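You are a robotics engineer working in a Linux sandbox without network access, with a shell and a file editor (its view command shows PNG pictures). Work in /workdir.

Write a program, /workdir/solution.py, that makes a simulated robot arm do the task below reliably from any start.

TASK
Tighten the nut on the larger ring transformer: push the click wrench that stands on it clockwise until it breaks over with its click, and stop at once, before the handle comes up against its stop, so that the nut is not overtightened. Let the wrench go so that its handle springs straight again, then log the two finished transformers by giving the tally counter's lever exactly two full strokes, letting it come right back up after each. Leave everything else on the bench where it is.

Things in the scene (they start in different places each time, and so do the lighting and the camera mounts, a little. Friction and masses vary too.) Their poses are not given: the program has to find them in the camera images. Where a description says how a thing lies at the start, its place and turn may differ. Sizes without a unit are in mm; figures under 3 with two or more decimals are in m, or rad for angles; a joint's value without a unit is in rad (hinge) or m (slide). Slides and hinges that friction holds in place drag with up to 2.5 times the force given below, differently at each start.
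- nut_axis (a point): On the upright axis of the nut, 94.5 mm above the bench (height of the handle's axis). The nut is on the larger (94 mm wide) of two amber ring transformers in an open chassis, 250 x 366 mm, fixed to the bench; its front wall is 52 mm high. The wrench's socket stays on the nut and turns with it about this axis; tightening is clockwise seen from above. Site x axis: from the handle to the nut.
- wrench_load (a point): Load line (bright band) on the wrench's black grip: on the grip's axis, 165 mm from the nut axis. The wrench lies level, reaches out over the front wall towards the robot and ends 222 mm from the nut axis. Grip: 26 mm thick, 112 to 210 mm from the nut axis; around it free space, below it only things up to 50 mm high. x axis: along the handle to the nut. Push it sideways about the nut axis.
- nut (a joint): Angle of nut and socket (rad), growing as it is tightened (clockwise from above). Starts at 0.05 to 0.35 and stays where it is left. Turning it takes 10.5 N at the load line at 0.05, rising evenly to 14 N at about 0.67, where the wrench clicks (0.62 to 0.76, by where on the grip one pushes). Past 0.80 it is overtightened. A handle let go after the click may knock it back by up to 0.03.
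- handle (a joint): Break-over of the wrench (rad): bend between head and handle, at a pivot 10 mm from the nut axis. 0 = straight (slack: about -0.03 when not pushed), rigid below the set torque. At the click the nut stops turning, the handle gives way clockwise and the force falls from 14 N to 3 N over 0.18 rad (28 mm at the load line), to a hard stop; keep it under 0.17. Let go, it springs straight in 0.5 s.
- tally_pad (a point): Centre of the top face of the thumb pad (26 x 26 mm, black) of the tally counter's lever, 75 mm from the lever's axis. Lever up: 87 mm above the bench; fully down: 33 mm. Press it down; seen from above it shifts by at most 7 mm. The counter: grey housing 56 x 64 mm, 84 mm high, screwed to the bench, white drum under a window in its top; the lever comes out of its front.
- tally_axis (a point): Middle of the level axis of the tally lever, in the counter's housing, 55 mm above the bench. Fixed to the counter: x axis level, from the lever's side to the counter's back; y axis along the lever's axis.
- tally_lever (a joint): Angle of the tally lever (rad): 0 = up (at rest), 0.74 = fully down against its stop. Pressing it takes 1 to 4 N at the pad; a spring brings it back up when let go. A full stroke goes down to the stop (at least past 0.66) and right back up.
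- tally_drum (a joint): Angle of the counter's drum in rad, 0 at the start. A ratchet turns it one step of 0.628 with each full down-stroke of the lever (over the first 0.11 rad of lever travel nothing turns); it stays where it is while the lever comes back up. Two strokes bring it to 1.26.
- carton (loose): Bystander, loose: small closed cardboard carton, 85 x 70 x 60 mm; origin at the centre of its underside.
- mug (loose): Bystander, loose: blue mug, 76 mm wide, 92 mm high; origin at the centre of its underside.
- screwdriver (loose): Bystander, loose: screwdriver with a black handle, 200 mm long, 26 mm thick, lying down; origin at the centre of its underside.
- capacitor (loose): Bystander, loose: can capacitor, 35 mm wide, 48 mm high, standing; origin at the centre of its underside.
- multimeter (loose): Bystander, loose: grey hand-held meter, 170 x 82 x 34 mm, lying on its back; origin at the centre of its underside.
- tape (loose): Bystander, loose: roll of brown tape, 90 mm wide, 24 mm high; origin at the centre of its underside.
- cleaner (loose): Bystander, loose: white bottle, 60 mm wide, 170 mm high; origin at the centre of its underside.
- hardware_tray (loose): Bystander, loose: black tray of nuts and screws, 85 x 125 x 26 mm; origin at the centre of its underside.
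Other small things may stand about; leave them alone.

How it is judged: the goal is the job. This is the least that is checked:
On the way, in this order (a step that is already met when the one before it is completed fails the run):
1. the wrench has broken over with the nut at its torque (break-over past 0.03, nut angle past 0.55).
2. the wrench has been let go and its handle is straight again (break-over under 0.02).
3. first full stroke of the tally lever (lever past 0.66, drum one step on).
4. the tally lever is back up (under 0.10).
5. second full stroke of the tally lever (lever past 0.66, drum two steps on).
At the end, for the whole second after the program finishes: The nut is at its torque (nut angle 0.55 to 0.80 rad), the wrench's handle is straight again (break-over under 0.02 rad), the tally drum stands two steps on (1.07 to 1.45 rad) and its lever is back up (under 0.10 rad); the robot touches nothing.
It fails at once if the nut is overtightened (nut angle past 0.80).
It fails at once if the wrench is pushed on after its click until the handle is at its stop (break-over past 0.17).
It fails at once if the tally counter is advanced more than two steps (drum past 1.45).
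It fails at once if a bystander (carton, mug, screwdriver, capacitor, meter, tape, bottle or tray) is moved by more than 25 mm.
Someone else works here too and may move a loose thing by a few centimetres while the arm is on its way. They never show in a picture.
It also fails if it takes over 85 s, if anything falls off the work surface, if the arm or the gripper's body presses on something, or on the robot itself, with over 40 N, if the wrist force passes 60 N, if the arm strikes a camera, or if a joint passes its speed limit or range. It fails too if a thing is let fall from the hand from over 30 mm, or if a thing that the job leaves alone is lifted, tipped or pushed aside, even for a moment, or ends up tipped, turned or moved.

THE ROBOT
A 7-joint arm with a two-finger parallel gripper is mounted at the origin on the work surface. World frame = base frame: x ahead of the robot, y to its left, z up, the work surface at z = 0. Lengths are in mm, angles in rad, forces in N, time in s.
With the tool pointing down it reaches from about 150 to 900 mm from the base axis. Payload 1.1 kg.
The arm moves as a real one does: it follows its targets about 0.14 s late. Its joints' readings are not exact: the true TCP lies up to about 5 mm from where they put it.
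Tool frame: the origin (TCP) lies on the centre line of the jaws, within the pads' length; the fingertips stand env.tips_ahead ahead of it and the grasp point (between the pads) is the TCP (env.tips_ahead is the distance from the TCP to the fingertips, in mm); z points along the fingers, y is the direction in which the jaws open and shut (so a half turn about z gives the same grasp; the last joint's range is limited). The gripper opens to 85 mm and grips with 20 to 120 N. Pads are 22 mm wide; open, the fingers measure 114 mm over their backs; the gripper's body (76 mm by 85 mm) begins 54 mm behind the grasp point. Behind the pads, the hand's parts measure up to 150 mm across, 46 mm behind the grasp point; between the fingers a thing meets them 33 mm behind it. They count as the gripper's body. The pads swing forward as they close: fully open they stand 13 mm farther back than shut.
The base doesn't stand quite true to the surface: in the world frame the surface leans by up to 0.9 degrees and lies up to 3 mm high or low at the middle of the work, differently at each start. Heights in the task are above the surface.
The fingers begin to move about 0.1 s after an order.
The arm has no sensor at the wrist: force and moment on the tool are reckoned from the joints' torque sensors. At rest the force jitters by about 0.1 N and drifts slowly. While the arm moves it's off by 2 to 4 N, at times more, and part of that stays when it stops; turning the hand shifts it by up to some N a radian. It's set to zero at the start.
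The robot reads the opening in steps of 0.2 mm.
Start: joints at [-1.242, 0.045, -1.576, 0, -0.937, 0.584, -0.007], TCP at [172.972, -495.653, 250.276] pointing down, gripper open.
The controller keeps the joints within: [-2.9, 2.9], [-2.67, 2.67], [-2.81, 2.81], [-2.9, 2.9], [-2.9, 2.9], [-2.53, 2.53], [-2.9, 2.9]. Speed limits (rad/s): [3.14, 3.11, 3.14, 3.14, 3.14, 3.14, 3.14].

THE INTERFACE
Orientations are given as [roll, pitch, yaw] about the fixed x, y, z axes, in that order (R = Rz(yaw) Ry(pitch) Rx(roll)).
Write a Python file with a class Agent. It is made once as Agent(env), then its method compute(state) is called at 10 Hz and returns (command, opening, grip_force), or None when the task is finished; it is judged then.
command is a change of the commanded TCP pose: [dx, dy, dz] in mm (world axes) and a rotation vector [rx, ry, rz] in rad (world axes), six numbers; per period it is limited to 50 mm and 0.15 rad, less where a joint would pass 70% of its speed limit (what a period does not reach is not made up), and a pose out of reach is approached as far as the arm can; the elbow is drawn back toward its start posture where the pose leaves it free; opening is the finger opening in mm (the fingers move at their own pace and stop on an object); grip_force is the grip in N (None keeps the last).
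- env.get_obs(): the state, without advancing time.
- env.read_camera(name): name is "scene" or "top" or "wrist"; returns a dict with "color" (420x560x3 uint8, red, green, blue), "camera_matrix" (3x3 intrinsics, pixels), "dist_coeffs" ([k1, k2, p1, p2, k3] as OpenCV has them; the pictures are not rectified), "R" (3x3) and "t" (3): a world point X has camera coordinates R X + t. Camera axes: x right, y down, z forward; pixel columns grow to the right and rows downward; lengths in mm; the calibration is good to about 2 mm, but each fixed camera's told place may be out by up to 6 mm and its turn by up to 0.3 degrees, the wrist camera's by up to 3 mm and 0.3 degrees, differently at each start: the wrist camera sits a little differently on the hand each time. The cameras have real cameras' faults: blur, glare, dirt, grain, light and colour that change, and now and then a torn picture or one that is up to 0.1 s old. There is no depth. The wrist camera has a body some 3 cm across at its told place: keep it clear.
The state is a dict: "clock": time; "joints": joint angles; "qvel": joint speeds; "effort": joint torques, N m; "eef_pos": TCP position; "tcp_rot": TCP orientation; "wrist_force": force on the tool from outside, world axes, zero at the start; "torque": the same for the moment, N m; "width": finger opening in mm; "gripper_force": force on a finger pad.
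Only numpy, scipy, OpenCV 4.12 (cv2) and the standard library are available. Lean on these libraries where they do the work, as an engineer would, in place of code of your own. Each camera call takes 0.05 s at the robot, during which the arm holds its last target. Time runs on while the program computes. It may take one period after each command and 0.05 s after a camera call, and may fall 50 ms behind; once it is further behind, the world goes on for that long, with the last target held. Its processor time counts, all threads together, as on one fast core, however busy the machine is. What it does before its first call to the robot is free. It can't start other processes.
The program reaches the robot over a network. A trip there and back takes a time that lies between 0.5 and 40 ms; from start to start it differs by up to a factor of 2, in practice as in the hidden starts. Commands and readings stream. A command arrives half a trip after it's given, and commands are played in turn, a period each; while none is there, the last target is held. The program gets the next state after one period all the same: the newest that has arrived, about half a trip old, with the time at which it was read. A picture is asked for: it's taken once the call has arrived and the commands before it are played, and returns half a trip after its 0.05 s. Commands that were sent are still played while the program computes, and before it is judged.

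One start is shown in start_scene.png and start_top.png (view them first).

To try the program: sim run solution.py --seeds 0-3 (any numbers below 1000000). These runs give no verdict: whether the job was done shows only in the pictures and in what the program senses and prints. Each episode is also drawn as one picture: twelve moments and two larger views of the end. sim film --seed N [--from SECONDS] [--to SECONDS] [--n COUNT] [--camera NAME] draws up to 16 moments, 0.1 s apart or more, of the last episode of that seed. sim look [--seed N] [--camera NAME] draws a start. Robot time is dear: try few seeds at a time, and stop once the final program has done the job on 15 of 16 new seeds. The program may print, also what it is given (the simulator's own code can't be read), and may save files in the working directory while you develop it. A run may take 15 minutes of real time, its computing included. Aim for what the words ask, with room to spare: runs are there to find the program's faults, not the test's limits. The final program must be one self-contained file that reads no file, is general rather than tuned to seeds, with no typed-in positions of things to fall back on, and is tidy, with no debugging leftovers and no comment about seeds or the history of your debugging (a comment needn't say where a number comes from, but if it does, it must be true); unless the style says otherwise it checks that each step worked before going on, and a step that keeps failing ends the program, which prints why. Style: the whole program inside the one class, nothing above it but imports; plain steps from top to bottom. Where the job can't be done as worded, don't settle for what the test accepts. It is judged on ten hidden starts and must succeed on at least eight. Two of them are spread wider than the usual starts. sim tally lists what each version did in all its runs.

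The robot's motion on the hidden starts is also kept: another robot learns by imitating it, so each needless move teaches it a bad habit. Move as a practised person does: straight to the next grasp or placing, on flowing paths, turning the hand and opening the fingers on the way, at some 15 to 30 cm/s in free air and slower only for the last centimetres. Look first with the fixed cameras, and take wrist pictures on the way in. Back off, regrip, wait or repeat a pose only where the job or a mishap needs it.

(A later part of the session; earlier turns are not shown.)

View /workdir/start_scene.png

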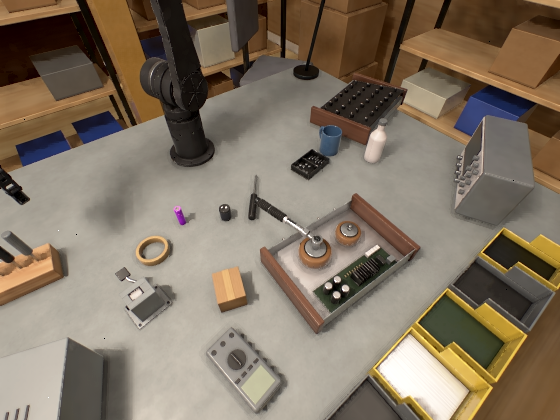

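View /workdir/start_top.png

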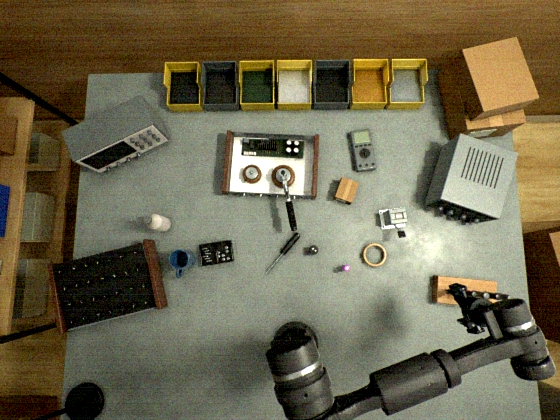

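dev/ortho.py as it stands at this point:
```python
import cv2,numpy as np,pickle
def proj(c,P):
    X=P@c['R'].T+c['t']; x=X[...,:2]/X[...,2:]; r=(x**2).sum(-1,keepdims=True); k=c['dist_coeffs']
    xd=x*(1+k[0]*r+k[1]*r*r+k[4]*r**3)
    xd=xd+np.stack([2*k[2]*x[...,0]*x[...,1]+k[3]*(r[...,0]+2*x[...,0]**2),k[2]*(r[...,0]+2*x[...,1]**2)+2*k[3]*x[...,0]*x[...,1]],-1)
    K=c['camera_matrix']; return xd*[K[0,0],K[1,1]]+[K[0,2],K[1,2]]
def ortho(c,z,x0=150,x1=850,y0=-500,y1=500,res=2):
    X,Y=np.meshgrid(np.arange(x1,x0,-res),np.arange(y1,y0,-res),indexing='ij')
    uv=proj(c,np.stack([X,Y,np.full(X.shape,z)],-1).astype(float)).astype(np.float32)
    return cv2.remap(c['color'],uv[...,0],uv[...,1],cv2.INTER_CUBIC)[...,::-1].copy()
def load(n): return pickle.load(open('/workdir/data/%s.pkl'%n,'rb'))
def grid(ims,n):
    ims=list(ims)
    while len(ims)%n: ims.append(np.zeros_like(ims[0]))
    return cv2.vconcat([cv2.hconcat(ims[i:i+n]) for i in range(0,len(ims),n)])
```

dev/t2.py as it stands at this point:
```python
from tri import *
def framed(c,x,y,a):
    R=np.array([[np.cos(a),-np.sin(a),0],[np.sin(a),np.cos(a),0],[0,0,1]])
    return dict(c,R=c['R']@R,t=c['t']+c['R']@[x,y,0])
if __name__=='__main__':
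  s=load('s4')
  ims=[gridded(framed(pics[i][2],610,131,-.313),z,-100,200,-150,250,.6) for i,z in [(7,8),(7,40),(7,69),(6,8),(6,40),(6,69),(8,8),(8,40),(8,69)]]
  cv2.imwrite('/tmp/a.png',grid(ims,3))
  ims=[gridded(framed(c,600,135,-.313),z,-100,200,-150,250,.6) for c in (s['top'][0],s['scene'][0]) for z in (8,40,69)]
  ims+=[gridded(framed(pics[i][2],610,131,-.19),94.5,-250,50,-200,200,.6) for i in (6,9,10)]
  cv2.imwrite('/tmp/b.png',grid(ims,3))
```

```bash
cd /workdir/dev; cat > vis.py <<'E'
import itertools
import cv2
import numpy as np
from scipy import ndimage


class Vis:
    def __init__(self):
        cv2.setNumThreads(1)
        self.build_models()

    # ------------------------------------------------------------------ models
    # A model is a table of edge points: x, y, z, tangent (3), polarity.  Polarity is +1 where the
    # left of the tangent (the inside of an outline) is darker, -1 where brighter, 0 where either.

    @staticmethod
    def line(a, b, polarity, spacing):
        a, b = np.array(a, float), np.array(b, float)
        length = np.linalg.norm(b - a)
        count = max(2, round(length / spacing))
        return np.array([[*(a + (b - a) * (i + 0.5) / count), *((b - a) / length), polarity] for i in range(count)])

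    def rectangle(self, x0, x1, y0, y1, z, polarity, spacing, rise=0):
        corners = [(x0, y0, z - rise), (x1, y0, z + rise), (x1, y1, z + rise), (x0, y1, z - rise)]
        return np.vstack([self.line(corners[i - 1], corners[i], polarity, spacing) for i in range(4)])

    @staticmethod
    def circle(x, y, z, radius, polarity, count):
        turns = (np.arange(count) + 0.5) * 2 * np.pi / count
        return np.array([[x + radius * np.cos(a), y + radius * np.sin(a), z, -np.sin(a), np.cos(a), 0, polarity] for a in turns])

    def build_models(self):
        self.chassis = np.vstack([
            self.rectangle(-80, 170, -133, -117, 67, 0, 20),
            self.rectangle(-80, 170, 217, 233, 67, 0, 20),
            self.line((85, 172, 12), (85, -72, 12), 1, 14),
            self.line((85, -72, 12), (140, -72, 12), 1, 14),
            self.line((140, 172, 12), (85, 172, 12), 1, 14),
            self.circle(0, 0, 44, 45, 0, 20),
            self.circle(0, 0, 52, 32, -1, 16),
            self.circle(5, 125, 34, 36, 0, 16),
            self.circle(5, 125, 42, 25, -1, 12),
            *[self.circle(x, y, 48, 11, -1, 6) for x in (110, 142) for y in (-20, -52)]])
        self.wrench = np.vstack([
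            self.line((-208, -13, 94.5), (-114, -13, 94.5), 1, 4),
            self.line((-114, 13, 94.5), (-208, 13, 94.5), 1, 4),
            self.line((-112, -12, 97), (-112, 12, 97), 1, 4),
            self.line((-100, -8, 94.5), (-46, -8, 94.5), 0, 6),
            self.line((-46, 8, 94.5), (-100, 8, 94.5), 0, 6),
            self.circle(0, 0, 106, 9, 1, 8)])
        self.counter_top = np.vstack([
            self.rectangle(-81, -57, -13, 13, 86, 1, 4, rise=-4.7),
            self.rectangle(-28, 28, -32, 32, 84, 0, 7),
            self.rectangle(-12, 12, -15, 15, 84, 0, 6)])
        low = np.vstack([
            self.rectangle(-38, 38, -47, 47, 4, 0, 8),
            self.rectangle(-28, 28, -32, 32, 4, 0, 10),
            *[self.line((x, y, 4), (x, y, 84), 0, 12) for x in (-28, 28) for y in (-32, 32)],
            *[self.circle(x, y, 5, 3.5, 1, 4) for x in (-30, 30) for y in (-40, 40)]])
        self.counter = np.vstack([self.counter_top, low])

    @staticmethod
    def placed(model, pose):
        x, y, z, yaw = pose
        turn = np.array([[np.cos(yaw), np.sin(yaw), 0], [-np.sin(yaw), np.cos(yaw), 0], [0, 0, 1]])
        return np.c_[model[:, :3] @ turn + (x, y, z), model[:, 3:6] @ turn, model[:, 6]]

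    def counter_seen_from(self, view, pose):
        """The counter's edges that its own housing does not hide."""
        eye = self.placed(np.r_[view["eye"] - pose[:3], np.zeros(4)][None], (0, 0, 0, -pose[3]))[0, :3]
        points = self.counter[:, :3]
        slabs = (np.array([[[-27, -31, 0]], [[27, 31, 83]]]) - points) / (eye - points)
        enter, leave = slabs.min(0).max(1), slabs.max(0).min(1)
        return self.counter[(enter > leave) | (leave < 0)]

    # ------------------------------------------------------------------ vision
    def make_view(self, name, shots):
        shot = shots[-1]
        grey = np.median([cv2.cvtColor(s["color"], cv2.COLOR_RGB2GRAY) for s in shots], axis=0).astype(np.float32)
        matrix = shot["camera_matrix"]
        grey = np.sqrt(cv2.undistort(grey, matrix, shot["dist_coeffs"]) + 4)
        valid = np.zeros(grey.shape, np.float32)
        valid[5:-5, 5:-5] = 1
        if name == "wrist":
            rows, cols = np.ogrid[:grey.shape[0], :grey.shape[1]]
            valid[rows > 243 + 0.55 * np.maximum(abs(cols - 335) - 30, 0)] = 0
        return {"grey": grey, "valid": valid, "edges": self.edge_field(grey, valid, 1.6 if name == "wrist" else 0.7),
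                "P": matrix @ np.c_[shot["R"], shot["t"]], "eye": -shot["R"].T @ shot["t"]}

    @staticmethod
    def edge_field(grey, valid, blur):
        """Image gradient, scaled by the local contrast so that a clear edge has a length of about 1."""
        smooth = cv2.GaussianBlur(grey, (0, 0), blur)
        gx, gy = cv2.Sobel(smooth, cv2.CV_32F, 1, 0), cv2.Sobel(smooth, cv2.CV_32F, 0, 1)
        energy = gx * gx + gy * gy
        grain = np.median(energy[::4, ::4][valid[::4, ::4] > 0])
        scale = valid / np.sqrt(0.5 * energy + cv2.GaussianBlur(energy, (0, 0), 2 * blur) + 3 * grain + 0.05)
        return cv2.merge([gx * scale, gy * scale])

    @staticmethod
    def agreement(edges, tx, ty, polarity):
        """How well gradients fit edges that run along (tx, ty) in a picture seen from above."""
        across = edges[..., 1] * tx - edges[..., 0] * ty
        along = edges[..., 0] * tx + edges[..., 1] * ty
        return np.where(polarity, polarity * across * abs(across), across * across - along * along)

    def search(self, views, model, yaws, cell, count):
        """Best few poses of a model anywhere on the bench ahead of the robot."""
        far, left, rows, cols = 1100, 900, int(1100 / cell), int(1800 / cell)
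        margin = int(np.ceil(np.hypot(model[:, 0], model[:, 1]).max() / cell))
        r0, r1, c0, c1 = (int(v / cell) for v in (200, 850, 270, 1530))
        heights = np.round(model[:, 2] / 6).astype(int)
        total = 0
        for view in views:
            layers = {}
            for level in set(heights):
                z = model[heights == level, 2].mean()
                warp = view["P"] @ [[0, -cell, far + (margin - r0) * cell], [-cell, 0, left + (margin - c0) * cell], [0, 0, z], [0, 0, 1]]
                size = (c1 - c0 + 2 * margin, r1 - r0 + 2 * margin)
                grey, valid = (cv2.warpPerspective(view[k], warp, size, flags=cv2.INTER_LINEAR | cv2.WARP_INVERSE_MAP) for k in ("grey", "valid"))
                layers[level] = self.edge_field(grey, valid, 0.7)
            maps = {}
            scores = np.zeros((len(yaws), r1 - r0, c1 - c0), np.float32)
            for score, yaw in zip(scores, yaws):
                for level, (x, y, _, tx, ty, _, polarity) in zip(heights, self.placed(model, (0, 0, 0, yaw))):
                    sector = round(np.arctan2(-tx, -ty) * 8 / np.pi) % (16 if polarity else 8)
                    key = level, sector, polarity
                    if key not in maps:
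                        a = sector * np.pi / 8
                        maps[key] = self.agreement(layers[level], float(np.cos(a)), float(np.sin(a)), float(polarity))
                    r, c = margin - round(x / cell), margin - round(y / cell)
                    score += maps[key][r:r + r1 - r0, c:c + c1 - c0]
            total = total + np.array([cv2.dilate(s, np.ones((3, 3))) for s in scores])
        best, found = total.max(0), []
        for _ in range(count):
            r, c = np.unravel_index(best.argmax(), best.shape)
            found.append(np.array([far - (r + r0) * cell, left - (c + c0) * cell, 0, yaws[total[:, r, c].argmax()]]))
            cv2.circle(best, (int(c), int(r)), int(30 / cell), -1e3, -1)
        return found

    def match(self, view, model, poses):
        """Mean edge agreement of a model at each pose (the poses lie close together); share in view."""
        P = view["P"]
        middle = self.placed(model, poses.mean(0))
        pixel = middle[:, :3] @ P[:, :3].T + P[:, 3]
        ahead = pixel + middle[:, 3:6] @ P[:, :3].T
        tangent = ahead[:, :2] / ahead[:, 2:] - pixel[:, :2] / pixel[:, 2:]
        tangent = (tangent / np.linalg.norm(tangent, axis=1, keepdims=True)).astype(np.float32)
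        x, y, z = model[:, :3].T.astype(np.float32)
        px, py, pz, yaw = poses.T.astype(np.float32)[..., None]
        cos, sin = np.cos(yaw), np.sin(yaw)
        X, Y, Z = px + cos * x - sin * y, py + sin * x + cos * y, pz + z
        u, v, w = (a * X + b * Y + c * Z + d for a, b, c, d in P.astype(np.float32))
        edges = cv2.remap(view["edges"], u / w, v / w, cv2.INTER_LINEAR)
        return self.agreement(edges, *tangent.T, model[:, 6].astype(np.float32)).mean(1)

    def in_view(self, view, model, pose):
        pixel = self.placed(model, pose)[:, :3] @ view["P"][:, :3].T + view["P"][:, 3]
        u, v = (pixel[:, :2] / pixel[:, 2:]).T.astype(np.float32)
        return model[cv2.remap(view["valid"], u[None], v[None], cv2.INTER_NEAREST)[0] > 0]

    def fit(self, view, model, pose, reach, steps):
        """Grid search within reach of a pose, then ever finer steps.  Returns the pose and its score."""
        steps = np.array(steps, float)
        axes = [np.arange(-round(r / s), round(r / s) + 1) if s else [0] for r, s in zip(reach, steps)]
        around = np.array(list(itertools.product(*[(-1, 0, 1) if s else [0] for s in steps])))
        moves = np.array(list(itertools.product(*axes)))
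        for shrink in (1, 0.7, 0.7, 0.5, 0.5, 0.35, 0.25, 0.15):
            poses = pose + moves * steps * shrink
            scores = self.match(view, model, poses)
            pose, moves = poses[scores.argmax()], around
        return pose, float(scores.max())
E
cat > ev.py <<'E'
from ortho import *
from vis import Vis
import time,sys
np.set_printoptions(precision=2,suppress=True,linewidth=200)
V=Vis()
def draw(im,view,model,pose,col,s=1):
    p=V.placed(model,pose)[:,:3]@view['P'][:,:3].T+view['P'][:,3]
    for u,v in p[:,:2]/p[:,2:]: cv2.circle(im,(int((u+.5)*s),int((v+.5)*s)),1,col,-1)
def crop(view,items,c,w=70,s=3):
    im=cv2.cvtColor(cv2.resize(np.clip(view['grey']**2,0,255).astype(np.uint8),None,fx=s,fy=s,interpolation=cv2.INTER_CUBIC),cv2.COLOR_GRAY2BGR)
    for m,p in items: draw(im,view,m,p,(0,0,255),s)
    p=view['P']@np.r_[c,1]
    return cv2.getRectSubPix(im,(2*w*s,2*w*s),(float(p[0]/p[2]*s),float(p[1]/p[2]*s)))
if __name__=='__main__':
  ims=[];ims2=[];res={}
  for i in range(32):
    d=load('s%d'%i); t=time.process_time()
    views=[V.make_view(n,d[n]) for n in ('scene','top')]
    t1=time.process_time()
    out=[]
    for g in V.search(views,V.chassis,np.arange(-.9,.91,.05),6,2):
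        out.append([V.fit(v,V.chassis,g,(10,10,0,.03),(2.5,2.5,0,.015)) for v in views])
    out.sort(key=lambda f:-f[0][1]-f[1][1]); ch=out[0]; sec=out[1][0][1]+out[1][1][1]
    rel=np.arange(-.2,.55,.005)
    sc=[V.match(v,V.wrench,f[0]+np.outer(rel,[0,0,0,1])) for v,f in zip(views,ch)]
    r=rel[(sc[0]+sc[1]).argmax()]
    t2=time.process_time()
    out=[]
    for g in V.search(views,V.counter_top,np.arange(-1.2,1.21,.1),4,5):
        out.append([V.fit(v,V.counter_seen_from(v,g),g,(8,8,0,.1),(2,2,0,.05)) for v in views])
    raw=[round(f[0][1]+f[1][1],2) for f in out]
    out.sort(key=lambda f:-f[0][1]-f[1][1]); co=out[0]
    t3=time.process_time()
    print(i,'t',np.array([t1-t,t2-t1,t3-t2]),ch[0][0],ch[1][0]-ch[0][0],'%.2f %.2f (%.2f)'%(ch[0][1],ch[1][1],sec),'rel',np.array([rel[s.argmax()] for s in sc]+[s.max() for s in sc]),'|',co[0][0],co[1][0]-co[0][0],'%.2f %.2f'%(co[0][1],co[1][1]),raw)
    res[i]=(ch,r,co)
    for v,f,c in zip(views,ch,co):
        ims.append(crop(v,[(V.chassis,f[0]),(V.wrench,f[0]+[0,0,0,r])],f[0][:3]+[-20,50,50],80,3))
        ims2.append(crop(v,[(V.counter_seen_from(v,c[0]),c[0])],c[0][:3]+[-20,0,50],30,4))
  cv2.imwrite('/tmp/a.png',grid(ims[:16],4)); cv2.imwrite('/tmp/b.png',grid(ims2,8)); pickle.dump(res,open('/tmp/res.pkl','wb'))
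E
OMP_NUM_THREADS=1 OPENBLAS_NUM_THREADS=1 python3 ev.py
```

View /tmp/a.png

View /tmp/b.png

```text
0 t [0.04 0.46 0.29] [602.62 154.12   0.    -0.51] [ 9.62 -9.62  0.    0.01] 0.43 0.53 (0.50) rel [0.17 0.09 0.27 0.71] | [ 539.7  -304.2     0.      0.04] [ 0.5   1.2   0.   -0.02] 0.40 0.40 [0.79, 0.29, 0.28, 0.34, 0.36]
1 t [0.03 0.43 0.27] [571.  276.    0.    0.1] [-4.25 -1.12  0.   -0.  ] 0.35 0.46 (0.49) rel [0.31 0.24 0.38 0.71] | [ 406.   -260.6     0.      0.36] [-9.1   8.6   0.   -0.01] 0.48 0.40 [0.88, 0.3, 0.37, 0.25, 0.33]
2 t [0.03 0.42 0.23] [563.88  60.     0.    -0.56] [11.5 -5.   0.  -0. ] 0.48 0.51 (0.46) rel [0.18 0.17 0.6  0.72] | [ 467.5 -337.2    0.    -0.5] [ 2.2  -1.3   0.    0.01] 0.52 0.43 [0.95, 0.54, 0.32, 0.5, 0.34]
3 t [0.03 0.42 0.22] [662.25  73.     0.     0.24] [ 2.62 -3.5   0.    0.  ] 0.40 0.50 (0.49) rel [0.33 0.31 0.61 0.71] | [ 479.2  -174.7     0.      0.08] [-1.8  -3.9   0.   -0.02] 0.48 0.34 [0.82, 0.57, 0.35, 0.44, 0.38]
4 t [0.02 0.4  0.21] [596.75 140.5    0.    -0.35] [ 6.25 -7.5   0.    0.02] 0.35 0.59 (0.42) rel [0.19 0.15 0.59 0.69] | [ 489.2  -121.2     0.     -0.02] [ 4.5 -0.   0.   0. ] 0.60 0.37 [0.97, 0.54, 0.33, 0.43, 0.35]
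5 t [0.03 0.4  0.34] [638.88  55.88   0.     0.03] [ 0.5 -1.5  0.  -0. ] 0.45 0.53 (0.47) rel [0.36 0.33 0.58 0.64] | [ 494.9  -292.9     0.     -0.32] [-6.4  4.9  0.  -0. ] 0.39 0.40 [0.79, 0.3, 0.46, 0.33, 0.24]
6 t [0.03 0.4  0.25] [616.88  18.     0.    -0.09] [ 7.5  -3.88  0.    0.01] 0.42 0.59 (0.52) rel [0.06 0.04 0.61 0.73] | [ 580.5  -262.5     0.      0.07] [ 1.  -0.8  0.  -0. ] 0.59 0.30 [0.89, 0.54, 0.37, 0.42, 0.36]
7 t [0.02 0.4  0.25] [649.12 104.25   0.    -0.38] [ 6.88 -9.    0.    0.02] 0.41 0.56 (0.52) rel [0.29 0.24 0.5  0.7 ] | [ 490.3  -445.7     0.      0.32] [-0.9  -0.3   0.    0.01] 0.54 0.38 [0.92, 0.59, 0.42, 0.36, 0.5]
8 t [0.03 0.4  0.24] [642.62 246.62   0.    -0.04] [-4.25  0.75  0.    0.01] 0.36 0.55 (0.50) rel [0.12 0.07 0.35 0.71] | [ 481.2  -202.9     0.     -0.33] [-9.5 -2.1  0.   0. ] 0.52 0.33 [0.85, 0.35, 0.36, 0.52, 0.3]
9 t [0.03 0.4  0.23] [596.38 226.25   0.     0.39] [ 7.62 -1.12  0.    0.01] 0.39 0.50 (0.57) rel [0.14 0.1  0.58 0.7 ] | [ 548.5  -418.9     0.     -0.66] [9.3  1.3  0.   0.02] 0.45 0.35 [0.8, 0.57, 0.46, 0.47, 0.45]
10 t [0.03 0.43 0.23] [538.25 203.     0.    -0.4 ] [ 2.62 -9.75  0.    0.03] 0.47 0.45 (0.49) rel [0.23 0.17 0.27 0.69] | [ 481.1  -113.8     0.      0.04] [-4.9   0.3   0.    0.03] 0.52 0.33 [0.85, 0.44, 0.48, 0.3, 0.38]
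11 t [0.03 0.43 0.25] [657.25 165.38   0.     0.04] [1.75 2.5  0.   0.03] 0.39 0.21 (0.35) rel [0.33 0.25 0.63 0.48] | [481.3  -82.     0.     0.47] [-6.4   6.    0.   -0.01] 0.55 0.24 [0.78, 0.28, 0.25, 0.32, 0.34]
12 t [0.03 0.42 0.22] [587.38  81.75   0.     0.14] [0.88 5.88 0.   0.02] 0.33 0.63 (0.54) rel [0.21 0.17 0.61 0.58] | [ 632.8  -178.2     0.      0.08] [-2.    6.    0.   -0.03] 0.50 0.38 [0.88, 0.49, 0.37, 0.36, 0.37]
13 t [0.03 0.42 0.23] [568.   223.62   0.     0.21] [9.75 7.62 0.   0.01] 0.38 0.58 (0.46) rel [0.22 0.18 0.5  0.7 ] | [ 551.2  -122.      0.      0.25] [ 7.6   5.7   0.   -0.01] 0.45 0.33 [0.78, 0.56, 0.32, 0.35, 0.27]
14 t [0.03 0.4  0.22] [607.88  33.5    0.     0.25] [ 7.25 -2.5   0.    0.01] 0.35 0.51 (0.45) rel [0.16 0.12 0.51 0.71] | [ 496.  -355.2    0.     0. ] [ 0.    0.4   0.   -0.03] 0.43 0.26 [0.7, 0.51, 0.4, 0.37, 0.38]
15 t [0.03 0.41 0.28] [562.62 142.5    0.    -0.36] [ 4.62 -1.38  0.    0.02] 0.42 0.55 (0.51) rel [0.19 0.17 0.55 0.73] | [506.3  -59.7    0.     0.13] [-6.6  4.   0.  -0. ] 0.44 0.34 [0.77, 0.35, 0.5, 0.28, 0.4]
16 t [0.03 0.42 0.23] [608.   108.     0.     0.01] [-3.25 -7.25  0.    0.03] 0.35 0.53 (0.48) rel [0.17 0.13 0.6  0.66] | [ 621.7  -288.6     0.     -0.05] [-7.7 -9.6  0.   0. ] 0.54 0.36 [0.9, 0.36, 0.45, 0.46, 0.33]
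17 t [0.03 0.41 0.25] [677.5  170.62   0.     0.01] [-6.   -1.    0.    0.01] 0.42 0.45 (0.43) rel [0.3  0.27 0.56 0.77] | [ 587.   -401.1     0.      0.24] [-13.8   4.4   0.   -0. ] 0.62 0.46 [1.07, 0.42, 0.5, 0.29, 0.35]
18 t [0.03 0.41 0.22] [588.5  125.88   0.     0.05] [ 5.25 -3.88  0.    0.01] 0.39 0.57 (0.52) rel [0.36 0.31 0.49 0.72] | [ 522.5  -146.5     0.      0.27] [-3.7  -0.5   0.   -0.02] 0.56 0.30 [0.87, 0.51, 0.37, 0.44, 0.4]
19 t [0.03 0.41 0.25] [598.75 219.     0.    -0.18] [14.5   0.38  0.    0.01] 0.37 0.61 (0.52) rel [0.27 0.25 0.52 0.7 ] | [ 483.1  -450.7     0.     -0.24] [6.4  6.5  0.   0.02] 0.40 0.47 [0.87, 0.58, 0.23, 0.31, 0.19]
20 t [0.03 0.41 0.22] [561.88 162.38   0.    -0.27] [ 3.38 -5.38  0.    0.  ] 0.35 0.59 (0.51) rel [0.29 0.21 0.33 0.71] | [ 479.8  -475.1     0.     -0.26] [ 3.9  -5.2   0.    0.02] 0.72 0.33 [1.05, 0.59, 0.34, 0.41, 0.21]
21 t [0.02 0.39 0.24] [683.5  134.25   0.     0.08] [11.75  4.75  0.    0.01] 0.39 0.57 (0.74) rel [0.15 0.15 0.57 0.69] | [ 448.   -313.4     0.     -0.28] [11.8   6.7   0.    0.05] 0.51 0.35 [0.86, 0.44, 0.3, 0.35, 0.43]
22 t [0.03 0.41 0.22] [569.62 105.88   0.     0.2 ] [ 4.5  -3.12  0.    0.03] 0.38 0.55 (0.52) rel [0.23 0.19 0.53 0.7 ] | [ 530.9  -306.3     0.     -0.05] [ 0.9  -2.    0.    0.04] 0.56 0.35 [0.9, 0.58, 0.42, 0.49, 0.43]
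23 t [0.03 0.4  0.24] [541.5  170.5    0.    -0.28] [ 9.62 -8.62  0.    0.02] 0.40 0.52 (0.55) rel [0.17 0.12 0.41 0.72] | [ 504.2  -244.3     0.      0.14] [ 5.2  -3.4   0.   -0.01] 0.45 0.21 [0.52, 0.66, 0.3, 0.32, 0.35]
24 t [0.03 0.4  0.22] [617.25  95.12   0.    -0.04] [0.88 4.   0.   0.  ] 0.46 0.57 (0.56) rel [0.27 0.25 0.57 0.66] | [ 516.2  -325.5     0.      0.07] [-8.2   6.6   0.    0.02] 0.46 0.39 [0.85, 0.55, 0.58, 0.31, 0.5]
25 t [0.03 0.41 0.29] [582.88 214.5    0.    -0.25] [-4.5   1.5   0.    0.03] 0.33 0.50 (0.50) rel [0.17 0.24 0.23 0.69] | [ 516.   -198.7     0.     -0.19] [-4.3   4.4   0.    0.02] 0.46 0.22 [0.68, 0.38, 0.33, 0.44, 0.21]
26 t [0.03 0.4  0.26] [663.38 223.     0.     0.36] [-2.12  0.38  0.   -0.05] 0.32 0.52 (0.50) rel [0.07 0.09 0.43 0.72] | [ 572.   -311.2     0.      0.14] [-8.9   1.2   0.   -0.02] 0.54 0.39 [0.93, 0.52, 0.43, 0.38, 0.32]
27 t [0.02 0.39 0.26] [651.75 243.5    0.     0.29] [ 6.38 -8.5   0.    0.03] 0.39 0.52 (0.87) rel [0.08 0.02 0.5  0.75] | [ 493.   -455.4     0.     -0.68] [-3.4  -7.8   0.    0.01] 0.48 0.31 [0.79, 0.55, 0.54, 0.29, 0.26]
28 t [0.03 0.41 0.26] [619.25 176.25   0.    -0.51] [ 5.62 -8.38  0.    0.02] 0.41 0.48 (0.51) rel [0.47 0.31 0.33 0.69] | [ 543.2  -149.2     0.      0.46] [ 0.5  -4.6   0.   -0.03] 0.48 0.33 [0.81, 0.49, 0.48, 0.37, 0.32]
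29 t [0.03 0.41 0.22] [663.88 100.5    0.    -0.27] [-3.12 -1.75  0.    0.02] 0.38 0.54 (0.53) rel [0.31 0.27 0.64 0.73] | [ 504.2 -149.1    0.     0.3] [-1.    0.2   0.   -0.01] 0.40 0.36 [0.76, 0.43, 0.36, 0.47, 0.46]
30 t [0.03 0.4  0.22] [593.62 124.12   0.    -0.02] [-9.88 -8.12  0.    0.  ] 0.30 0.54 (0.51) rel [0.14 0.1  0.55 0.75] | [ 669.3  -108.6     0.      0.41] [-10.5   -2.8    0.    -0.01] 0.55 0.41 [0.95, 0.46, 0.3, 0.5, 0.21]
31 t [0.03 0.44 0.29] [653.38 134.25   0.    -0.03] [15.   -0.62  0.    0.01] 0.43 0.55 (0.75) rel [0.18 0.14 0.61 0.7 ] | [ 488.3  -421.4     0.      0.32] [ 5.5   6.5   0.   -0.01] 0.66 0.37 [1.04, 0.48, 0.38, 0.48, 0.33]
```

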